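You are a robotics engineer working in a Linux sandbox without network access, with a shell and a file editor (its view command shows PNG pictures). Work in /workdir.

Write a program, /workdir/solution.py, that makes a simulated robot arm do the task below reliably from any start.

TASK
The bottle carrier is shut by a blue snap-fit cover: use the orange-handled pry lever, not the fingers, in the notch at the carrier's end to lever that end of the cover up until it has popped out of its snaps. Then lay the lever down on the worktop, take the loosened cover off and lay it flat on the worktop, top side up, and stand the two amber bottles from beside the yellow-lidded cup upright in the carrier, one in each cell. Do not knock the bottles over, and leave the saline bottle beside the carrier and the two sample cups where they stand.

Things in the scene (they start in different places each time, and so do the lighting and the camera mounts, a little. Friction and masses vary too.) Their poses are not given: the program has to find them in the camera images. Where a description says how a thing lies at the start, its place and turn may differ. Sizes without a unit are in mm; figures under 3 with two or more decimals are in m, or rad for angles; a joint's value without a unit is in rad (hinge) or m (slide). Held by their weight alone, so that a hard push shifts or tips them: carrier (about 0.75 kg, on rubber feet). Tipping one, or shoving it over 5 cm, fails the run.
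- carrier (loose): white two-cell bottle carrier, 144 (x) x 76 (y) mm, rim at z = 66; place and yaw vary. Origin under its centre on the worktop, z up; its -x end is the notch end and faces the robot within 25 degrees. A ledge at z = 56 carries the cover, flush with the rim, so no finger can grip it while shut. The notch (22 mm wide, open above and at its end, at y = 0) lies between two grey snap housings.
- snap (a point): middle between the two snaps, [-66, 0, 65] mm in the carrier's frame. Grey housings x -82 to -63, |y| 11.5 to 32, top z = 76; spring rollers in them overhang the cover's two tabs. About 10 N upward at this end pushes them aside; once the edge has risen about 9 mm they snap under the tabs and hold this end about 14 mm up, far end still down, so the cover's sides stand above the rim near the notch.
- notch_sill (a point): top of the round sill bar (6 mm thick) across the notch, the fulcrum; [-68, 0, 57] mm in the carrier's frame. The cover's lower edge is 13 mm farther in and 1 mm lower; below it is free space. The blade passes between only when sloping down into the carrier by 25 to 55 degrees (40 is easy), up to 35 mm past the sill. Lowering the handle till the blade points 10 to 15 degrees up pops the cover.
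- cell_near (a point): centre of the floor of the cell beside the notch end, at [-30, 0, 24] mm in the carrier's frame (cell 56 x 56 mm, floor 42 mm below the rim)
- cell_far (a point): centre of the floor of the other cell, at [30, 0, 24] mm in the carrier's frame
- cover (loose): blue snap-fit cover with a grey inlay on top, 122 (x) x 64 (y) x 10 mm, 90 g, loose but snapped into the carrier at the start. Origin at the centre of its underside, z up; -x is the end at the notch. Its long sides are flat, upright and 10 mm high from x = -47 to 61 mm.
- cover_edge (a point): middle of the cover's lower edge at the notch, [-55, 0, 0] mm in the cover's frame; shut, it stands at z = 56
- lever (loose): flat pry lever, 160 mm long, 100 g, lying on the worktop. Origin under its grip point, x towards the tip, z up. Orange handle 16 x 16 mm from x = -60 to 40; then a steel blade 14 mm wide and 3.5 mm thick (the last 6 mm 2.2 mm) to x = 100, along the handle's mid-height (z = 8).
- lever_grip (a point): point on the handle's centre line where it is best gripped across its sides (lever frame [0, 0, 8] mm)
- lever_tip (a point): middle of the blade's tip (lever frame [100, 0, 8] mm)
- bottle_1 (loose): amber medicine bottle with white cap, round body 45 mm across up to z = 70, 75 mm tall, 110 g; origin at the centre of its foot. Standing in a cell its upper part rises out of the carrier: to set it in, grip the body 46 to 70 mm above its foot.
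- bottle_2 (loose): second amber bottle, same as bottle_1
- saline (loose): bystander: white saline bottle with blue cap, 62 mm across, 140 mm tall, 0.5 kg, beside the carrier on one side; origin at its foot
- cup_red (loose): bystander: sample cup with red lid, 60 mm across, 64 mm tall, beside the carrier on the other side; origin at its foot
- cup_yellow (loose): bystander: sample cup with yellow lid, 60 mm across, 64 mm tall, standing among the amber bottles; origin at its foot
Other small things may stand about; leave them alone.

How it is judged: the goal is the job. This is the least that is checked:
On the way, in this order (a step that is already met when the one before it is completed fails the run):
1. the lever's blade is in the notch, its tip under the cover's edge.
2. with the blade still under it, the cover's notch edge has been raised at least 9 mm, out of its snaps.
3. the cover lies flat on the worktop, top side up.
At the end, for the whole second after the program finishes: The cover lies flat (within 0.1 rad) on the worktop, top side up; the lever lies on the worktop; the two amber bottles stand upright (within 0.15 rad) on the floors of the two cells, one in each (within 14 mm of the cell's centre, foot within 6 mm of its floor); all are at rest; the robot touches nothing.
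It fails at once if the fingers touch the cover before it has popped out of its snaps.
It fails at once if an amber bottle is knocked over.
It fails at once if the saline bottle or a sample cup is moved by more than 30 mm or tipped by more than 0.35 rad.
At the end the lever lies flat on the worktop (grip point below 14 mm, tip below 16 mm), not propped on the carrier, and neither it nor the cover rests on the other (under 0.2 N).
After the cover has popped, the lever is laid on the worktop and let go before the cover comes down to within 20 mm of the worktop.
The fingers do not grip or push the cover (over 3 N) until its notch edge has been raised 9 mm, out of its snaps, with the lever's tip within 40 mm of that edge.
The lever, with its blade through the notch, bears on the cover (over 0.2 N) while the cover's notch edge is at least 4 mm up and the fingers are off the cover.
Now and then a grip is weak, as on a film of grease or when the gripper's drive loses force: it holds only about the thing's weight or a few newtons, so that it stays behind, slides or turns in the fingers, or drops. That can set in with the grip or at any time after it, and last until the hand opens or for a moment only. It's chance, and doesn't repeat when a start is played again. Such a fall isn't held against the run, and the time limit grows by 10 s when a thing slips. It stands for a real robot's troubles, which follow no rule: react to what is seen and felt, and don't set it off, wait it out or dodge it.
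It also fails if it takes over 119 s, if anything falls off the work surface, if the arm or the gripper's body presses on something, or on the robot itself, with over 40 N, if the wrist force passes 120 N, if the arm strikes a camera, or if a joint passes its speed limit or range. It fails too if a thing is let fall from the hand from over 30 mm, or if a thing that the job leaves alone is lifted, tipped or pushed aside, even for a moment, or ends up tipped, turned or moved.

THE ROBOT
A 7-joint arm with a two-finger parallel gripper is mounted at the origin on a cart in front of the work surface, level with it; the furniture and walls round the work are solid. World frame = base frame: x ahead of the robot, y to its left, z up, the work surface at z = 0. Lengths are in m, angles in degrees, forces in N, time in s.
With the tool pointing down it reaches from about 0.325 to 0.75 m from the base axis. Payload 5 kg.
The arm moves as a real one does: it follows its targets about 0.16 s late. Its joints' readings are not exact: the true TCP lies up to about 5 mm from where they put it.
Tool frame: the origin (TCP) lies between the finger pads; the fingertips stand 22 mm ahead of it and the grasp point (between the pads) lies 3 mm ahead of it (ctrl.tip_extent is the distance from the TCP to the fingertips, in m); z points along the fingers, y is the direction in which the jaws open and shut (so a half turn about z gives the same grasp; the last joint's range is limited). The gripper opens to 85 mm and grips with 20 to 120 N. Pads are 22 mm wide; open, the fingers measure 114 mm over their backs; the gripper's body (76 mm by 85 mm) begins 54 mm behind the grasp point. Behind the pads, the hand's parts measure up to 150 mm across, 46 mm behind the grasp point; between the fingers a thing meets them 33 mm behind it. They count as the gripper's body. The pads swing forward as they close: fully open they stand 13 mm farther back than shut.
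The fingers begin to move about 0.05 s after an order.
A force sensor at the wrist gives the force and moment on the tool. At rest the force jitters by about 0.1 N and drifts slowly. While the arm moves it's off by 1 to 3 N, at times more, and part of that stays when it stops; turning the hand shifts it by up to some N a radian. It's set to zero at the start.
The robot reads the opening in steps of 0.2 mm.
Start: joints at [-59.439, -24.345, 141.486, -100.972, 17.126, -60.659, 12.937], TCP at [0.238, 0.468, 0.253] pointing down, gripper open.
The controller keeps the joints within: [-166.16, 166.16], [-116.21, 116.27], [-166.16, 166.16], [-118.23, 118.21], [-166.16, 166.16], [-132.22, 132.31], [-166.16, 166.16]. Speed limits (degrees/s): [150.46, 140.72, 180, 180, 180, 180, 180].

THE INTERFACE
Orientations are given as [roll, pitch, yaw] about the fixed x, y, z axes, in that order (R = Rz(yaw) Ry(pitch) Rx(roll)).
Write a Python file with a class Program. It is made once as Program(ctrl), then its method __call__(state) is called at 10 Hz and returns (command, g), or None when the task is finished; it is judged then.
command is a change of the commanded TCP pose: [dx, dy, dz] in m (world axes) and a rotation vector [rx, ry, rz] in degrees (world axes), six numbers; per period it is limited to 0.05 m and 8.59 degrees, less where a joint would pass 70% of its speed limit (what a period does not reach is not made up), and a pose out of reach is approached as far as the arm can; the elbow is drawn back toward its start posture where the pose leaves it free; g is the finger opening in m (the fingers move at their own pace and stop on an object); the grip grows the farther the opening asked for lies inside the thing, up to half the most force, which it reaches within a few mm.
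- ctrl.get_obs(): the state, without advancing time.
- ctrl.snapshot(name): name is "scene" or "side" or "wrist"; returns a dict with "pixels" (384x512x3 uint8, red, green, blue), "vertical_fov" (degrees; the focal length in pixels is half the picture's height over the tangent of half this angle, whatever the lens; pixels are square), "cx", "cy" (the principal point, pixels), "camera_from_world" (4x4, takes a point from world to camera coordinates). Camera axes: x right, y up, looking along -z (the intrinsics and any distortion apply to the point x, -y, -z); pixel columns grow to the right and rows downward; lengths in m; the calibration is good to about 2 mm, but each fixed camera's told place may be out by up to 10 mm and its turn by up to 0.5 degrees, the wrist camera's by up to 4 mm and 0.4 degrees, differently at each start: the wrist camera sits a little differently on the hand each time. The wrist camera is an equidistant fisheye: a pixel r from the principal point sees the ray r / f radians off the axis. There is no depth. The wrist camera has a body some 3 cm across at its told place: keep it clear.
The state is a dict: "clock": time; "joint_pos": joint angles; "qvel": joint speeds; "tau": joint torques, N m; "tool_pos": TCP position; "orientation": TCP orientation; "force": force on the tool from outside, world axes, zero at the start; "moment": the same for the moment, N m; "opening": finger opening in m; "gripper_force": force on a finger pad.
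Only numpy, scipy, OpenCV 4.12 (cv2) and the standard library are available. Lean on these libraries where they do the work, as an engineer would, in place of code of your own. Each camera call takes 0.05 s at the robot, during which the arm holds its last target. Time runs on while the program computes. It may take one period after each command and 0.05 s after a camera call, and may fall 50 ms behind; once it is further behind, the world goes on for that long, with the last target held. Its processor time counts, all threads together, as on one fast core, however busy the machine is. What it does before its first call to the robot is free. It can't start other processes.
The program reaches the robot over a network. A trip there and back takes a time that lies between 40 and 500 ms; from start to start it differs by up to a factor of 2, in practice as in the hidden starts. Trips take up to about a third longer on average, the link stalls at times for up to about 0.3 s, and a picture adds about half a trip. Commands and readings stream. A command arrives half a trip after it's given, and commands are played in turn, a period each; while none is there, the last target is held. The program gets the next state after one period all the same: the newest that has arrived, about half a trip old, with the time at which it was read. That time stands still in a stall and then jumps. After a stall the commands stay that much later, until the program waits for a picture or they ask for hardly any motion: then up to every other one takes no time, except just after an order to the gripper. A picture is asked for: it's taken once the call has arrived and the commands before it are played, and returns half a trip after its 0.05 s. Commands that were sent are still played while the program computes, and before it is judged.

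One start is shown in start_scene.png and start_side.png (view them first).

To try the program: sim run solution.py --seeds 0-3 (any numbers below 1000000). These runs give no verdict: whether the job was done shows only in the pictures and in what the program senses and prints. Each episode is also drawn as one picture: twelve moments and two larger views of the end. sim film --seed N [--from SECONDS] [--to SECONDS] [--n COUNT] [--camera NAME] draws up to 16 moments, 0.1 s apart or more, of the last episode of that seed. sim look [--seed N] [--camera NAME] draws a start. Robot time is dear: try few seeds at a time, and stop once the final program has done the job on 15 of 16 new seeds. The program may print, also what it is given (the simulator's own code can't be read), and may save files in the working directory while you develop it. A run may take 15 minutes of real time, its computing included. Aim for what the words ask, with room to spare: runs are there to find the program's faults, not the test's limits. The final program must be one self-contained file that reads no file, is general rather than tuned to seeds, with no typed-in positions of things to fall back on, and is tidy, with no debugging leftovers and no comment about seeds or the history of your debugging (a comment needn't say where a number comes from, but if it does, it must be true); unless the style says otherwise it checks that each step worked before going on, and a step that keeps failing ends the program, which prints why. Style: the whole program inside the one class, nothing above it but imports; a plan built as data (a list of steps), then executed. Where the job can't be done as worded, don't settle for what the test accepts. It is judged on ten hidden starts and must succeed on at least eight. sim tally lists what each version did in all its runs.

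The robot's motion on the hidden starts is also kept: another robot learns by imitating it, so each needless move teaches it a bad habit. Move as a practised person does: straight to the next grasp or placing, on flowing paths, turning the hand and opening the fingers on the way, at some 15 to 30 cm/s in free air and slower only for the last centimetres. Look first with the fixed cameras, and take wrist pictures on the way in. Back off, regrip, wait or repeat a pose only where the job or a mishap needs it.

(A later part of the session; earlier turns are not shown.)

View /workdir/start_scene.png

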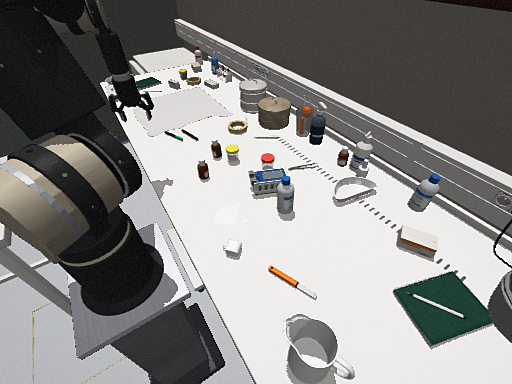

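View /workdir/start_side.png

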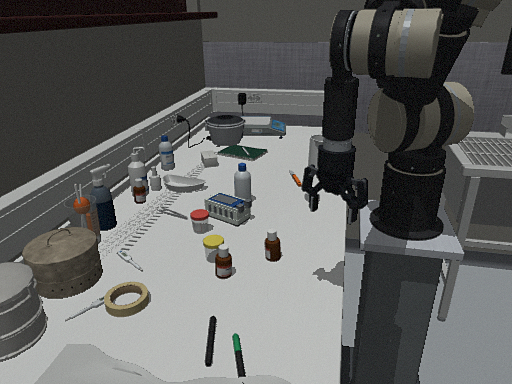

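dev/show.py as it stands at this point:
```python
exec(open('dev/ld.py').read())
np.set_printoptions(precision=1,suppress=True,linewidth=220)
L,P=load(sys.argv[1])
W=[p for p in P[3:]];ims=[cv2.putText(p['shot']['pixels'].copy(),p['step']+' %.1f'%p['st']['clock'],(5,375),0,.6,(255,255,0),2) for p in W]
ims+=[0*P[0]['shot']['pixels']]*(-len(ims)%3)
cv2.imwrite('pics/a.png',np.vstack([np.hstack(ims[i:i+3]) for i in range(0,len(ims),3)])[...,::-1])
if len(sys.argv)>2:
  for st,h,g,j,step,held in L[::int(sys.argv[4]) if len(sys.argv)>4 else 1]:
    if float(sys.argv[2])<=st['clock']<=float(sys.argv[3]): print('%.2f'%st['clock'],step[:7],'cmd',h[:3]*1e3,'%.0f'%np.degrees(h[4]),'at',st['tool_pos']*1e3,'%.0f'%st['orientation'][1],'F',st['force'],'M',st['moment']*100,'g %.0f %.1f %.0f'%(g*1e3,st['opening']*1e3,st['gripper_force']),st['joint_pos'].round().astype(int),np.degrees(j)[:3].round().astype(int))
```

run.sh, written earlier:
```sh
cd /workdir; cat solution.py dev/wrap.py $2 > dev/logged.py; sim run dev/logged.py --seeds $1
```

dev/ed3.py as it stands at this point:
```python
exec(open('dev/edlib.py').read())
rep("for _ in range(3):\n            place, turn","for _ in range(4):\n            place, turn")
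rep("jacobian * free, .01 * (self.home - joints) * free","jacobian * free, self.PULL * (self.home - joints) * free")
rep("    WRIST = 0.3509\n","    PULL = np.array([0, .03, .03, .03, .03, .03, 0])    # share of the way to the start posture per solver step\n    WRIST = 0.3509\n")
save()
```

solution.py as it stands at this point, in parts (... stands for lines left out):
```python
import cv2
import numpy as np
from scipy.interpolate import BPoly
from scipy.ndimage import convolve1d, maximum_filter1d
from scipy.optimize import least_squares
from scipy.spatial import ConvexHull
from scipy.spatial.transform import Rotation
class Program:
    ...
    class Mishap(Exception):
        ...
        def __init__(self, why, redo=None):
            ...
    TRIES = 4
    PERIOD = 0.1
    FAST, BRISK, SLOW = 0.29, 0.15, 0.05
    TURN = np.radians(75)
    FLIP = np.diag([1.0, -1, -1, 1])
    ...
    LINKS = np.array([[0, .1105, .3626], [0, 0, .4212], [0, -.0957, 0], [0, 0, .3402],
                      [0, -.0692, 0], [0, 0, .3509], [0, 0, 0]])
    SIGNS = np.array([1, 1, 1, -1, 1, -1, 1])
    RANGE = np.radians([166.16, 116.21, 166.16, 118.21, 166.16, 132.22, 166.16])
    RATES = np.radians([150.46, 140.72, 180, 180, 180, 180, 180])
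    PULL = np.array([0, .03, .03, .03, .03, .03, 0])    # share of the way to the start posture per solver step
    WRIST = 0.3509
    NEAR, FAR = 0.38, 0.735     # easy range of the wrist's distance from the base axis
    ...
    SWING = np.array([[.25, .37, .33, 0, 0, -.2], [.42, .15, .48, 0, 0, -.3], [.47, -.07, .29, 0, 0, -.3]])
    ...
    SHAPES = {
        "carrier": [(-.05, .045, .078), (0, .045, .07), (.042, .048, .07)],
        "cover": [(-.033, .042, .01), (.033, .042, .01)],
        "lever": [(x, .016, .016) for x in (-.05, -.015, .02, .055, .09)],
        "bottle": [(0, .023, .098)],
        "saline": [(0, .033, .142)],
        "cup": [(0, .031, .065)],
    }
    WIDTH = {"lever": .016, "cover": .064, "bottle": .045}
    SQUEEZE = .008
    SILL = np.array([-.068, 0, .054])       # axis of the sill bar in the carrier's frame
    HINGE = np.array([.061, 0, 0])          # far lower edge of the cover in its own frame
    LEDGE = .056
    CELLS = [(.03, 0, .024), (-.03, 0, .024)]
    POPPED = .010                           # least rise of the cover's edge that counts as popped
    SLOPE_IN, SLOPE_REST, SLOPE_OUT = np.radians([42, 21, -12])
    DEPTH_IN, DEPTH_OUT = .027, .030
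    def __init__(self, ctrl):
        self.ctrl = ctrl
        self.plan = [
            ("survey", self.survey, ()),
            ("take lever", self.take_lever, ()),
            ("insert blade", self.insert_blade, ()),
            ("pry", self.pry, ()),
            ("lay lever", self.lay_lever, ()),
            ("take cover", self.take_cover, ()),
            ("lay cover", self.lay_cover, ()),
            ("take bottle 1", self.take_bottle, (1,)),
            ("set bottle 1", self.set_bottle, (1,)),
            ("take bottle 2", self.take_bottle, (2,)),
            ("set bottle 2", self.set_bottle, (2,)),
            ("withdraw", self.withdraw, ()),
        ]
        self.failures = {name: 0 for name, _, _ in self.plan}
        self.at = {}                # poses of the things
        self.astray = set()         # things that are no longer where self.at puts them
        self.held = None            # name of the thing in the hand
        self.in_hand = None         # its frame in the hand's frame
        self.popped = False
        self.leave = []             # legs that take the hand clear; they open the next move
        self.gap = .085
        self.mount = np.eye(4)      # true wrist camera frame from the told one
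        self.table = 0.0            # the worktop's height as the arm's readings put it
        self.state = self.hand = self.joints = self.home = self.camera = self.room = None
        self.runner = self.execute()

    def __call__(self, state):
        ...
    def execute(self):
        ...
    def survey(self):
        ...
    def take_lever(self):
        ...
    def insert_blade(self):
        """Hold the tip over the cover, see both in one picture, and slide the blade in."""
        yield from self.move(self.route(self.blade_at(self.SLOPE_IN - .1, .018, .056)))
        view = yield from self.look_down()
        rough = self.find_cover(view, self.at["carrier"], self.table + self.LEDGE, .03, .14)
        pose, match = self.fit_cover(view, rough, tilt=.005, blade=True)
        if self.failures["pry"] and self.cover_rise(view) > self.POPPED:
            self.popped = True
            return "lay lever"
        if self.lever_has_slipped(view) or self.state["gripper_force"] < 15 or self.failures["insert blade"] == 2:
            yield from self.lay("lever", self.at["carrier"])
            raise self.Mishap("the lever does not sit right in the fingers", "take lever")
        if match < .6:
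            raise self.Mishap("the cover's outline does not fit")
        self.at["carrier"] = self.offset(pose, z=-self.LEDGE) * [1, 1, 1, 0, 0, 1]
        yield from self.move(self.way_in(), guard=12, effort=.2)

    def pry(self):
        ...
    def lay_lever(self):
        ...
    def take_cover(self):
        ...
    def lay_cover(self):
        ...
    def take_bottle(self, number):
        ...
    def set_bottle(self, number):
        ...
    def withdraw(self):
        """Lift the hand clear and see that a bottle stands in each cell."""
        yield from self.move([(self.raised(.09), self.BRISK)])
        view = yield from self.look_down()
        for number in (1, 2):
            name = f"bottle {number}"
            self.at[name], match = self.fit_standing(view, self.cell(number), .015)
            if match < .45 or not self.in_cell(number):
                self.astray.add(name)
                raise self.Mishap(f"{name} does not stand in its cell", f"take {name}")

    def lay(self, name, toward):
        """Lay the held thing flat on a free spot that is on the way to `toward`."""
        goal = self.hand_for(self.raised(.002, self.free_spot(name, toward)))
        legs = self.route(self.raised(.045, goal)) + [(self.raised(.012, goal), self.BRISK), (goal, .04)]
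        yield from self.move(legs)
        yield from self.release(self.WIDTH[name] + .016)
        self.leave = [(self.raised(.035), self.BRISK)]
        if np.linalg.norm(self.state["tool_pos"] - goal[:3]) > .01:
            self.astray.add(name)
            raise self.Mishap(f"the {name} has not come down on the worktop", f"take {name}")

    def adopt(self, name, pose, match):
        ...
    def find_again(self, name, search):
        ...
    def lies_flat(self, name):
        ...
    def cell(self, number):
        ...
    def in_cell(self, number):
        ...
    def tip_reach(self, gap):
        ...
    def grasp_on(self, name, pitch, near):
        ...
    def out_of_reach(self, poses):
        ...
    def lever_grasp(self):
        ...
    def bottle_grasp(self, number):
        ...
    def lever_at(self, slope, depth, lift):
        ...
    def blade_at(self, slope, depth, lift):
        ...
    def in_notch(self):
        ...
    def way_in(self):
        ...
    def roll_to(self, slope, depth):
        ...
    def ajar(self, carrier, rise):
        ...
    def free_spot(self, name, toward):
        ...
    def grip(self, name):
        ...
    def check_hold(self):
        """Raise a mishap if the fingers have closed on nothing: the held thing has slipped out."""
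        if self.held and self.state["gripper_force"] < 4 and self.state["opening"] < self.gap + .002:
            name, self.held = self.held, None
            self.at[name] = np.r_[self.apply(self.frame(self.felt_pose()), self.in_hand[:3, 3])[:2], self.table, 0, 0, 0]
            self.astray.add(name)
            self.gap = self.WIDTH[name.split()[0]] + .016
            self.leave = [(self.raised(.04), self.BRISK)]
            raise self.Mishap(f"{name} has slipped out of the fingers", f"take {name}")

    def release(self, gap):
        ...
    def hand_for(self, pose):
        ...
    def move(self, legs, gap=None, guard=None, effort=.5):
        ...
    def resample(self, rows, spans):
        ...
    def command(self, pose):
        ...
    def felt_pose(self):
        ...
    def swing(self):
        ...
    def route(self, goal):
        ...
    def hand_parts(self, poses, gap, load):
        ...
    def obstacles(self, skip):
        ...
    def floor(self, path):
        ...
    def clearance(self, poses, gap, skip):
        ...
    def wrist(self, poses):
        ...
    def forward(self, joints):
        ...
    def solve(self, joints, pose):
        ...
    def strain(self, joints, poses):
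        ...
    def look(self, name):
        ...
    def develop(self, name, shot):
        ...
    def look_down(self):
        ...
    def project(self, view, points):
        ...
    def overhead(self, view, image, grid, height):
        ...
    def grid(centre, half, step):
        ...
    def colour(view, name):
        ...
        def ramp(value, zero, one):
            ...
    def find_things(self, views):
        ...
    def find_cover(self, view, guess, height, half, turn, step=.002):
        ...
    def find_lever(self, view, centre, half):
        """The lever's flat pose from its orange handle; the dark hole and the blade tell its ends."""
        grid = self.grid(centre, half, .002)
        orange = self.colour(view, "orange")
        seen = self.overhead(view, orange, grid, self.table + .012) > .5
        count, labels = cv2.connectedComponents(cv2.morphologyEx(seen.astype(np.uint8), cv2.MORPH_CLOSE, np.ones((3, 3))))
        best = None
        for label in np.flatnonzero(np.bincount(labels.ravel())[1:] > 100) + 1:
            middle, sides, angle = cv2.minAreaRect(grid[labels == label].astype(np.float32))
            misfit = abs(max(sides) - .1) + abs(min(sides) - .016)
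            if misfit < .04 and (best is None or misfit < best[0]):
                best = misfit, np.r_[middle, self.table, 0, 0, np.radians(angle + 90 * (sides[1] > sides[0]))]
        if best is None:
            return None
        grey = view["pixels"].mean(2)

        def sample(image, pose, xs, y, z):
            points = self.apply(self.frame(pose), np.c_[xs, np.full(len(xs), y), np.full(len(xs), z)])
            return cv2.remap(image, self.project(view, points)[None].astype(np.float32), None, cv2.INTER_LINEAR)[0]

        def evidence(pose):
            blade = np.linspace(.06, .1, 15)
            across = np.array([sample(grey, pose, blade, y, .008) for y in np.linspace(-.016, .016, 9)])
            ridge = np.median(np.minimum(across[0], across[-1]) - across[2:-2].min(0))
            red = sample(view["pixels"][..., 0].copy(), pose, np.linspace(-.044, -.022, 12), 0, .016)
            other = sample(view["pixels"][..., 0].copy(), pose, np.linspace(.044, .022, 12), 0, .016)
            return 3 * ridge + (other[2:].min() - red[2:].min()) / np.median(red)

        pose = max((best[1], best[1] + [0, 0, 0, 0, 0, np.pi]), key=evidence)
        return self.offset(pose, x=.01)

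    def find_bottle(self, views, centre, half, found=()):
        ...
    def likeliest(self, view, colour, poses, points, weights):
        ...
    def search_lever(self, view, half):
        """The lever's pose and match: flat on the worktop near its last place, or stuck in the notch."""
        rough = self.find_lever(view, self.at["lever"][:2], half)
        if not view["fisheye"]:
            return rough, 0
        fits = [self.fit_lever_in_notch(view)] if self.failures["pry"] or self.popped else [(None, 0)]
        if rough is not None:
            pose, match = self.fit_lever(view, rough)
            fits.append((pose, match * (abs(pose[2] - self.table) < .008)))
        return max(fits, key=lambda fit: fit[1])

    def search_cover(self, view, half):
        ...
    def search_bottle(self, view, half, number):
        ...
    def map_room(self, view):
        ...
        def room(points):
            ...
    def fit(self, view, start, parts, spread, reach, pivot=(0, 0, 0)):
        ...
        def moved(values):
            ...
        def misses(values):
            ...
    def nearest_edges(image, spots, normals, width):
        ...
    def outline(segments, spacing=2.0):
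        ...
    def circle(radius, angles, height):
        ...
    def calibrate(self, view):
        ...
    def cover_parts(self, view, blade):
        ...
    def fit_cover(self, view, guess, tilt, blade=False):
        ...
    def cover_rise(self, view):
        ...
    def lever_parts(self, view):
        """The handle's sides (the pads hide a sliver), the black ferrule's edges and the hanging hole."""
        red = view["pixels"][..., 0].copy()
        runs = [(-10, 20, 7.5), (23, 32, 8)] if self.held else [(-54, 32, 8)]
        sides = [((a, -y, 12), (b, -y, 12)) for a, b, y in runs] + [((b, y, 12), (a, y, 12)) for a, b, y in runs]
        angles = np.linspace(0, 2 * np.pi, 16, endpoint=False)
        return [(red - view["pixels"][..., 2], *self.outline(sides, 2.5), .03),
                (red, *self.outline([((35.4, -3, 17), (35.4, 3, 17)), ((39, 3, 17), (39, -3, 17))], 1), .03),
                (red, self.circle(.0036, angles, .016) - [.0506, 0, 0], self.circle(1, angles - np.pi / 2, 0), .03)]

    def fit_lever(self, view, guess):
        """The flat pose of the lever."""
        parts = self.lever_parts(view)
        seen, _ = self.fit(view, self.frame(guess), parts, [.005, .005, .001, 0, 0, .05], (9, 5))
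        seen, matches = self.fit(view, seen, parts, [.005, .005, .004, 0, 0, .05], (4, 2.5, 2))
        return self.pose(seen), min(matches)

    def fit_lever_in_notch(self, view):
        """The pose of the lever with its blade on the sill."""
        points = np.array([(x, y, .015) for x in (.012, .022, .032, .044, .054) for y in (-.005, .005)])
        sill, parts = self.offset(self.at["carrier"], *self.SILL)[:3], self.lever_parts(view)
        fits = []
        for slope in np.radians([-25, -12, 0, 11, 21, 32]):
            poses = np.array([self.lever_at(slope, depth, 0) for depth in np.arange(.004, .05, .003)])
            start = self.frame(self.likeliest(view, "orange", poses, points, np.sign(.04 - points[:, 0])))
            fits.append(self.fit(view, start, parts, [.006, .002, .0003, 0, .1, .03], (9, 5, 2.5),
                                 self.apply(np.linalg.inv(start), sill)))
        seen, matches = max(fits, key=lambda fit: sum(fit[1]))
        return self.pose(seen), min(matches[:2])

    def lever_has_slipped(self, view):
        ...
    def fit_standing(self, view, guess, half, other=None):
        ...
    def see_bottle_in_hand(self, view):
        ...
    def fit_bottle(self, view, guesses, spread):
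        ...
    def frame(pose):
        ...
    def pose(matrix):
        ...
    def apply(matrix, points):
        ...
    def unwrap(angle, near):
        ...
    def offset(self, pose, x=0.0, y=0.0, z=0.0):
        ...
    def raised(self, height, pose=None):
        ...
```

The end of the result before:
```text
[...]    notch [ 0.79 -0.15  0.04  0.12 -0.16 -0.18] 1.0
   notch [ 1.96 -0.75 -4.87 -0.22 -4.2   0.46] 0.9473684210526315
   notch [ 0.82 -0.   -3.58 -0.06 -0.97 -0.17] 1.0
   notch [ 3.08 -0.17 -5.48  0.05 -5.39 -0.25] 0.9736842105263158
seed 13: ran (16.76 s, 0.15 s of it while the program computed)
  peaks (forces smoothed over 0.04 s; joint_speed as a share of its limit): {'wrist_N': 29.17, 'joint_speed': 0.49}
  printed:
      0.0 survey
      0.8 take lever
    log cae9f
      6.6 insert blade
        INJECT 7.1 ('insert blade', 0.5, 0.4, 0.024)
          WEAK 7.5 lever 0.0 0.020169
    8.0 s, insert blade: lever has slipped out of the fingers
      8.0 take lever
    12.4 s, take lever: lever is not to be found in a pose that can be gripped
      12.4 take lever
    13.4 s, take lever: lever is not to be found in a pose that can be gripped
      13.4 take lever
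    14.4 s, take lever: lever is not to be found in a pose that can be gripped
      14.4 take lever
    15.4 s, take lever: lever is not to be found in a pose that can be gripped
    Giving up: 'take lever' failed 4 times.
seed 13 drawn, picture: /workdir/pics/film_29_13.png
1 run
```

```bash
cd /workdir && python3 dev/show.py cae9f 6.5 12 2 | cut -c1-150
```

View /workdir/pics/a.png

```text
6.62 insert  cmd [ 431.9 -243.2   34.8] 7 at [ 432.2 -243.4   28.8] 7 F [-3.3  5.4 41. ] M [124.7 167.6  -7.7] g 8 14.3 60 [ -67   47   62 -116  -48  
6.78 insert  cmd [ 432.2 -238.6   56.5] 7 at [ 432.2 -243.5   29. ] 7 F [-0.2  1.7  7.6] M [25.3 30.8 -3.3] g 8 14.1 58 [ -67   47   62 -116  -48  -57
7.02 insert  cmd [ 434.  -210.2   81.5] 11 at [ 432.  -242.4   31.8] 7 F [ 1.7 -0.1 -1.1] M [-3.9 -7.7 -3.1] g 8 14.1 59 [ -68   46   62 -116  -47  -5
7.22 insert  cmd [ 437.1 -161.7  103.8] 16 at [ 430.8 -241.3   41.2] 7 F [ 0.3  1.3 -1.3] M [-7.9 -9.7 -1.9] g 8 14.1 59 [ -68   45   63 -116  -46  -5
7.42 insert  cmd [ 440.4 -110.4  124.3] 22 at [ 431.7 -233.5   64. ] 8 F [ 0.2 -0.9  0.1] M [-12.3 -11.3  -1.6] g 8 14.1 59 [ -68   43   65 -115  -42 
7.61 insert  cmd [443.7 -57.4 139.8] 28 at [ 434.5 -204.3   88.6] 12 F [-0.4 -1.5  1.4] M [ -8.8 -12.1  -1.5] g 8 24.1 0 [ -66   42   68 -113  -37  -6
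7.82 insert  cmd [447.1  -4.4 151.6] 34 at [ 439.1 -152.4  111. ] 17 F [2.2 1.9 0.2] M [ -8.8 -18.7  -4.7] g 8 24.1 0 [ -61   43   70 -108  -32  -75  
8.03 take le cmd [448.7  19.9 162.6] 36 at [443.1 -97.9 130.8] 23 F [1.8 0.1 0.8] M [ -9.5 -23.7  -2.2] g 32 8.0 0 [ -55   45   72 -103  -28  -84   48
8.22 take le cmd [447.3  17.3 181.6] 35 at [446.6 -44.3 145.1] 29 F [0.6 0.7 0.3] M [-10.6 -30.3  -2.5] g 85 8.0 0 [-49  48  74 -96 -26 -92  50] [-49 
8.42 take le cmd [439.1   1.  192. ] 30 at [449.1   5.2 154.4] 34 F [2.4 3.2 0.9] M [ -5.8 -37.6  -6.9] g 85 13.9 0 [-43  53  75 -90 -24 -99  53] [-43
8.62 take le cmd [427.3 -22.2 190.5] 22 at [447.1  21.1 166.1] 36 F [2.1 0.7 0.2] M [ -9.6 -38.8  -1.3] g 85 39.1 0 [ -41   53   76  -88  -23 -102   5
8.82 take le cmd [420.1 -36.5 188.5] 16 at [446.   11.6 186.1] 33 F [ 1.   1.2 -0.2] M [ -8.8 -36.   -3.7] g 85 68.3 0 [ -44   49   78  -91  -22 -100 
9.03 take le cmd [414.9 -46.7 187.1] 13 at [436.8  -7.1 193. ] 27 F [ 2.   2.3 -0.2] M [ -8.7 -29.1  -3.7] g 85 85.0 0 [ -50   42   81 -100  -21  -92 
9.22 take le cmd [410.2 -56.  185.8] 10 at [427.3 -31.  195. ] 20 F [1.1 0.9 0.9] M [ -8.9 -19.5  -1.4] g 85 85.0 0 [ -57   34   83 -109  -20  -82   5
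9.43 take le cmd [406.2 -64.  184.7] 7 at [419.7 -44.7 192. ] 15 F [0.4 1.4 0.7] M [ -5.7 -15.7  -2.4] g 85 85.0 0 [ -60   28   84 -116  -19  -75   49
9.61 take le cmd [402.5 -71.2 183.7] 4 at [413.4 -56.  188.1] 12 F [0.9 0.3 0.8] M [ -7.1 -13.7  -1.8] g 85 85.0 0 [ -57   22   75 -118  -16  -68   42
9.82 take le cmd [398.7 -78.6 182.7] 2 at [411.7 -63.7 191.7] 8 F [0.6 1.4 1. ] M [-1.1 -9.8 -1.7] g 85 85.0 0 [ -47   17   58 -118  -13  -61   34] [-
10.03 take le cmd [396.6 -82.9 182.1] 0 at [408.3 -69.5 190.1] 5 F [ 0.3  1.  -0.1] M [-2.2 -6.8 -2. ] g 85 85.0 0 [ -39   15   46 -118  -11  -57   29
10.22 take le cmd [394.8 -95.1 182.1] 0 at [404.5 -76.9 188.5] 3 F [ 1.7  2.3 -0.6] M [-2.2 -3.3 -3.1] g 85 85.0 0 [ -31   15   35 -118   -9  -53   24
11.14 take le cmd [ 387.4 -134.1  182.1] 0 at [398.3 -83.7 182.8] -0 F [ 1.1  1.1 -0.1] M [ 1.6 -0.5 -4.2] g 85 85.0 0 [ -21   15   21 -118   -7  -48 
11.34 take le cmd [ 378.8 -174.3  182.1] 0 at [395.  -93.6 182.3] -0 F [2.  1.2 0.6] M [ 4.9 -3.7 -2.7] g 85 85.0 0 [ -22   15   20 -118   -7  -48   1
11.54 take le cmd [ 374.5 -196.3  182.1] 0 at [ 382.7 -128.8  179.6] 1 F [ 1.2  0.4 -0.4] M [-0.2 -1.1 -2.9] g 85 85.0 0 [ -26   16   19 -118   -7  -4
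11.74 take le cmd [ 373.5 -201.4  182.1] 0 at [ 374.4 -167.6  179.4] 1 F [ 0.7  0.9 -0.3] M [-3.  -1.9 -2.1] g 85 85.0 0 [ -31   17   18 -116   -7  -4
```

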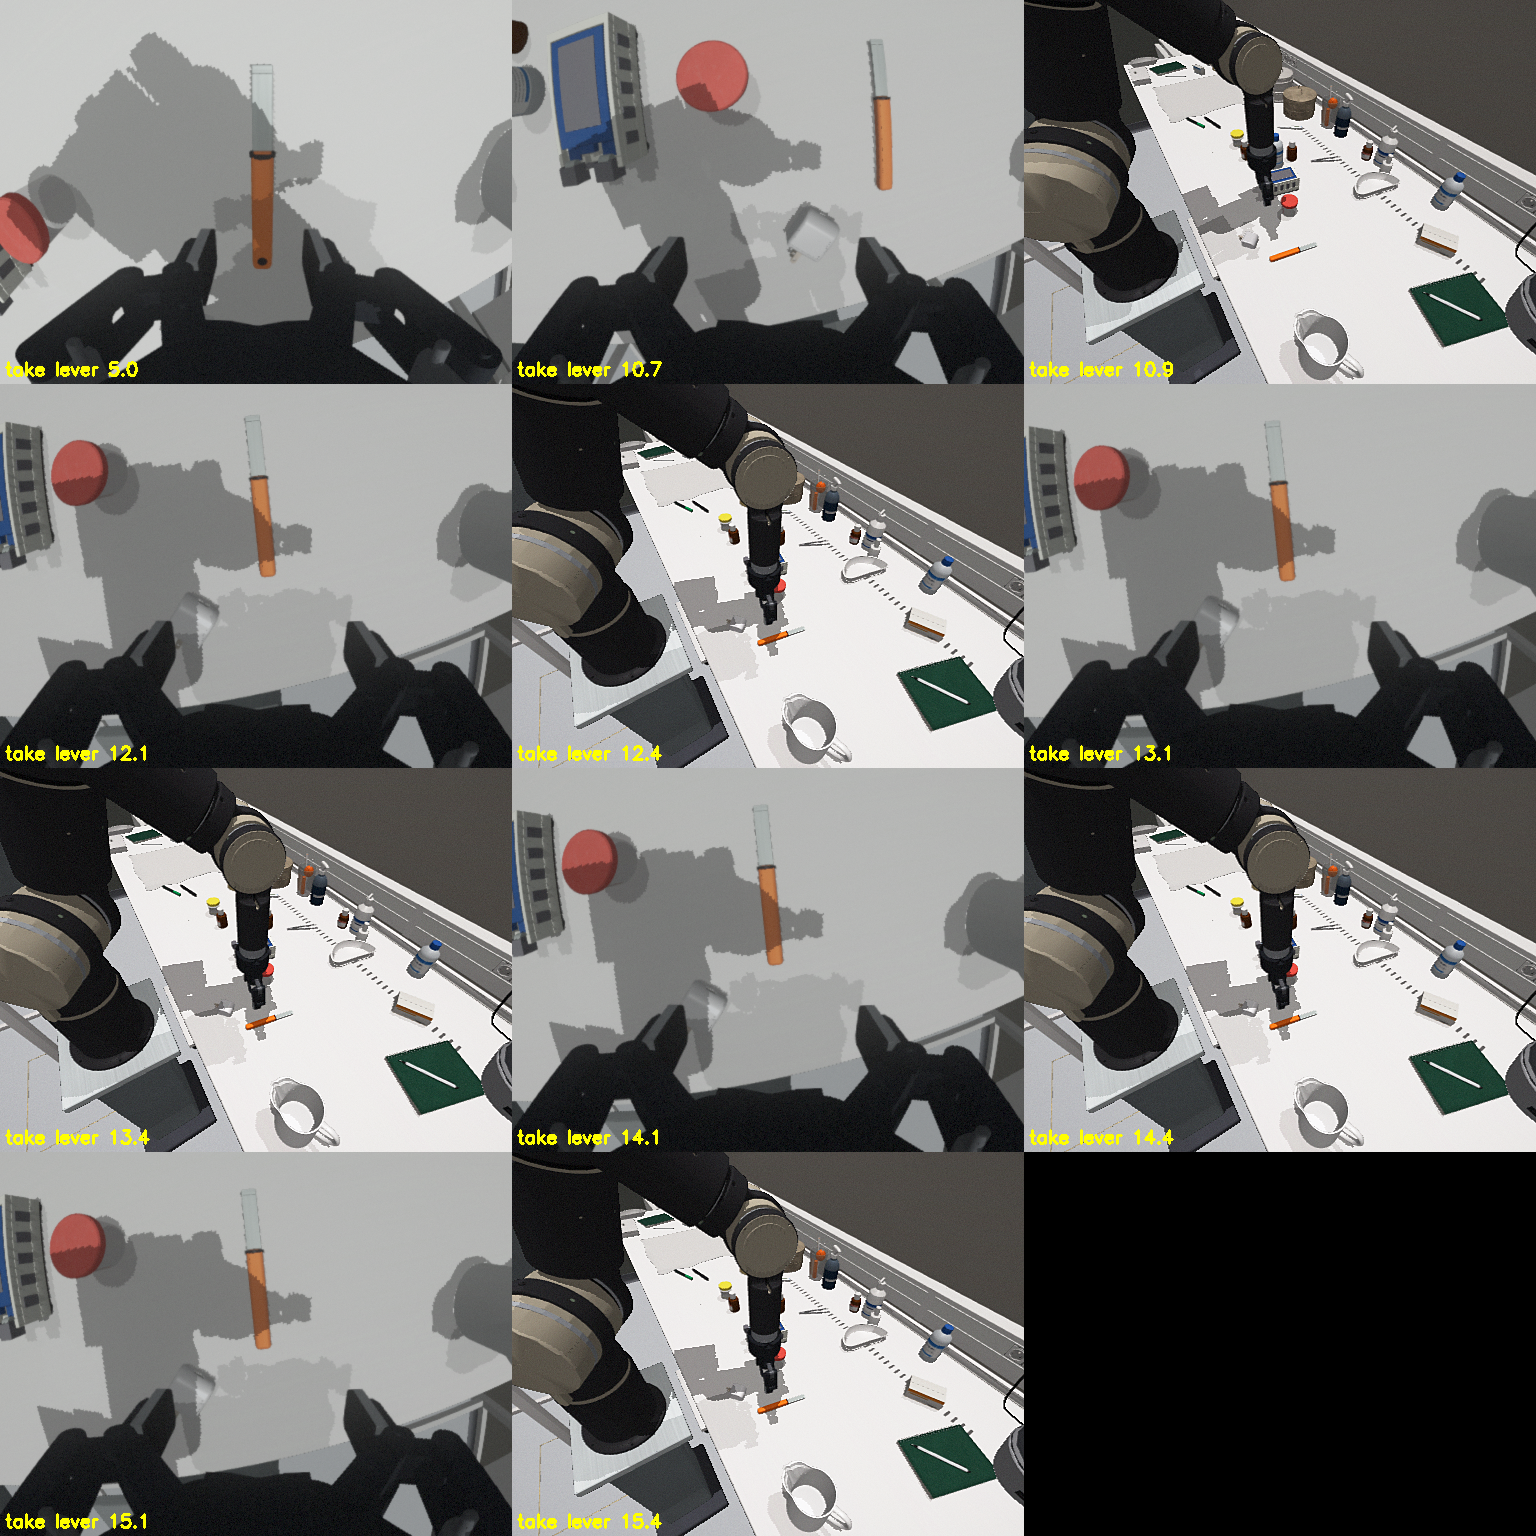

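```bash
cd /workdir && cat > dev/ed12.py <<'EOF'
exec(open('dev/edlib.py').read())
rep('''"""The handle's sides (the pads hide a sliver), the black ferrule's edges and the hanging hole."""
        red = view["pixels"][..., 0].copy()
''','''"""The handle's sides (the pads hide a sliver), its black ferrule, the dot on its top and its end."""
        red = view["pixels"][..., 0].copy()
        orange = red - view["pixels"][..., 2]
''')
rep('''[(red - view["pixels"][..., 2], *self.outline(sides''','''[(orange, *self.outline(sides''')
between('''self.circle(1, angles - np.pi / 2, 0), .03)]''','''    def fit_lever_in_notch''','''self.circle(1, angles - np.pi / 2, 0), .03),
                (orange, *self.outline([((-59.3, 4, 14.3), (-59.3, -4, 14.3))], .8), .03)]

    def fit_lever(self, view, guess):
        """The pose of the lever lying flat, either face up."""
        parts = self.lever_parts(view)
        seen, _ = self.fit(view, self.frame(guess), parts, [.005, .005, .001, 0, 0, .05], (9, 5))
        seen, matches = self.fit(view, seen, parts, [.005, .005, .004, 0, 0, .05], (4, 2.5, 2))
        return self.pose(seen), min(*matches[:2], max(matches[2:])) * (abs(seen[2, 3] - self.table) < .008)

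''')
rep('''            pose, match = self.fit_lever(view, rough)
            fits.append((pose, match * (abs(pose[2] - self.table) < .008)))
''','''            turned = self.offset(rough, x=-.02) + [0, 0, 0, 0, 0, np.pi]
            fits += [self.fit_lever(view, rough), self.fit_lever(view, turned)]
''')
rep("the dark hole and the blade tell","the dark dot and the blade tell")
rep("parts = self.offset(self.at[\"carrier\"], *self.SILL)[:3], self.lever_parts(view)\n","parts = self.offset(self.at[\"carrier\"], *self.SILL)[:3], self.lever_parts(view)[:2 if self.held else 4]\n")
between('''        """Raise a mishap if the fingers''','''            self.astray.add(name)
            self.gap''','''        """Keep track of the held thing; if the fingers have closed on nothing, it has slipped out."""
        if self.held and self.state["gripper_force"] > .5:
            self.at[self.held] = self.pose(self.frame(self.felt_pose()) @ self.in_hand)
        elif self.held and self.state["opening"] < self.gap + .002:
            name, self.held = self.held, None
            self.at[name][2:5] = self.table, 0, 0
''')
save()
EOF
python3 dev/ed12.py; cat > dev/t17.py <<'EOF'
exec(open('dev/ld.py').read())
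F=Program.fit
for tag in sys.argv[1:]:
    L,P=load(tag)
    for q in P[3:]:
        p,v=restore(q)
        if q['step']=='take lever' and q['name']=='wrist':
            r=p.find_lever(v,p.at['lever'][:2],.16);a,m=p.search_lever(v,.16)
            if r is not None: print(tag,(a[:3]*1e3),np.degrees(a[5]).round(),m,[p.fit_lever(v,x)[1] for x in(r,p.offset(r,x=-.02)+[0,0,0,0,0,np.pi])])
EOF
python3 dev/t17.py cae9f da940 c59d6 1e1b9 7d207 9aaf5 ff26f def77 81c52 d1327 f7e23;  bash dev/run.sh 13 dev/i1.py
```

```text
cae9f [ 421.4  -237.98    2.44] -26.0 1.0 [np.float64(1.0), np.float64(0.0)]
cae9f [ 412.73 -206.67    4.54] -9.0 0.75 [np.float64(0.75), np.float64(0.625)]
cae9f [ 411.68 -209.5     3.23] -10.0 1.0 [np.float64(1.0), np.float64(0.875)]
cae9f [ 411.57 -209.55    2.94] -10.0 1.0 [np.float64(1.0), np.float64(0.875)]
cae9f [ 411.55 -209.55    2.81] -10.0 1.0 [np.float64(1.0), np.float64(0.75)]
cae9f [ 411.56 -209.55    2.78] -10.0 1.0 [np.float64(1.0), np.float64(0.75)]
da940 [ 549.04 -297.58    0.96] -68.0 1.0 [np.float64(1.0), np.float64(0.0)]
c59d6 [ 496.98 -252.2     1.4 ] -9.0 1.0 [np.float64(1.0), np.float64(0.0)]
1e1b9 [ 518.61 -293.32    3.27] 81.0 1.0 [np.float64(1.0), np.float64(0.375)]
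7d207 [ 479.32 -402.59    3.28] -99.0 1.0 [np.float64(1.0), np.float64(0.0)]
9aaf5 [ 460.87 -297.48    4.16] 171.0 1.0 [np.float64(1.0), np.float64(0.0)]
ff26f [ 468.19 -438.22    3.21] 99.0 1.0 [np.float64(1.0), np.float64(0.0)]
def77 [ 415.9  -385.91    3.58] 95.0 1.0 [np.float64(1.0), np.float64(0.0)]
81c52 [ 458.85 -220.16    5.46] -158.0 1.0 [np.float64(1.0), np.float64(0.0)]
d1327 [ 510.15 -440.32    3.81] 179.0 1.0 [np.float64(1.0), np.float64(0.0)]
f7e23 [ 501.52 -479.74    3.39] 113.0 1.0 [np.float64(1.0), np.float64(0.0)]
seed 13: ran (57.45 s, 0.54 s of it while the program computed)
  peaks (forces smoothed over 0.04 s; joint_speed as a share of its limit): {'wrist_N': 29.15, 'joint_speed': 0.49}
  printed:
      0.0 survey
      0.8 take lever
    log cae9f
      6.6 insert blade
        INJECT 7.1 ('insert blade', 0.5, 0.4, 0.024)
          WEAK 7.4 lever 0.0 0.018954
    7.9 s, insert blade: lever has slipped out of the fingers
      7.9 take lever
      12.8 insert blade
      17.0 pry
        INJECT 17.2 ('pry', 0.2, None, 0.0156)
          WEAK 17.5 lever 11.72112911939621 0.015552
      21.0 lay lever
      23.9 take cover
      27.5 lay cover
        INJECT 27.8 ('lay cover', 0.3, 0.4, 0.072)
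          WEAK 28.2 cover 0.0 0.071928
    28.6 s, lay cover: cover has slipped out of the fingers
      28.6 take cover
      32.8 lay cover
      35.4 take bottle 1
      38.9 set bottle 1
          WEAK 39.3 bottle 1 18.44554239185527 0.041796
    39.6 s, set bottle 1: bottle 1 has slipped out of the fingers
      39.6 take bottle 1
      43.6 set bottle 1
      47.1 take bottle 2
      50.8 set bottle 2
      54.8 withdraw
    Done.
seed 13 drawn, picture: /workdir/pics/film_30_13.png
1 run
```

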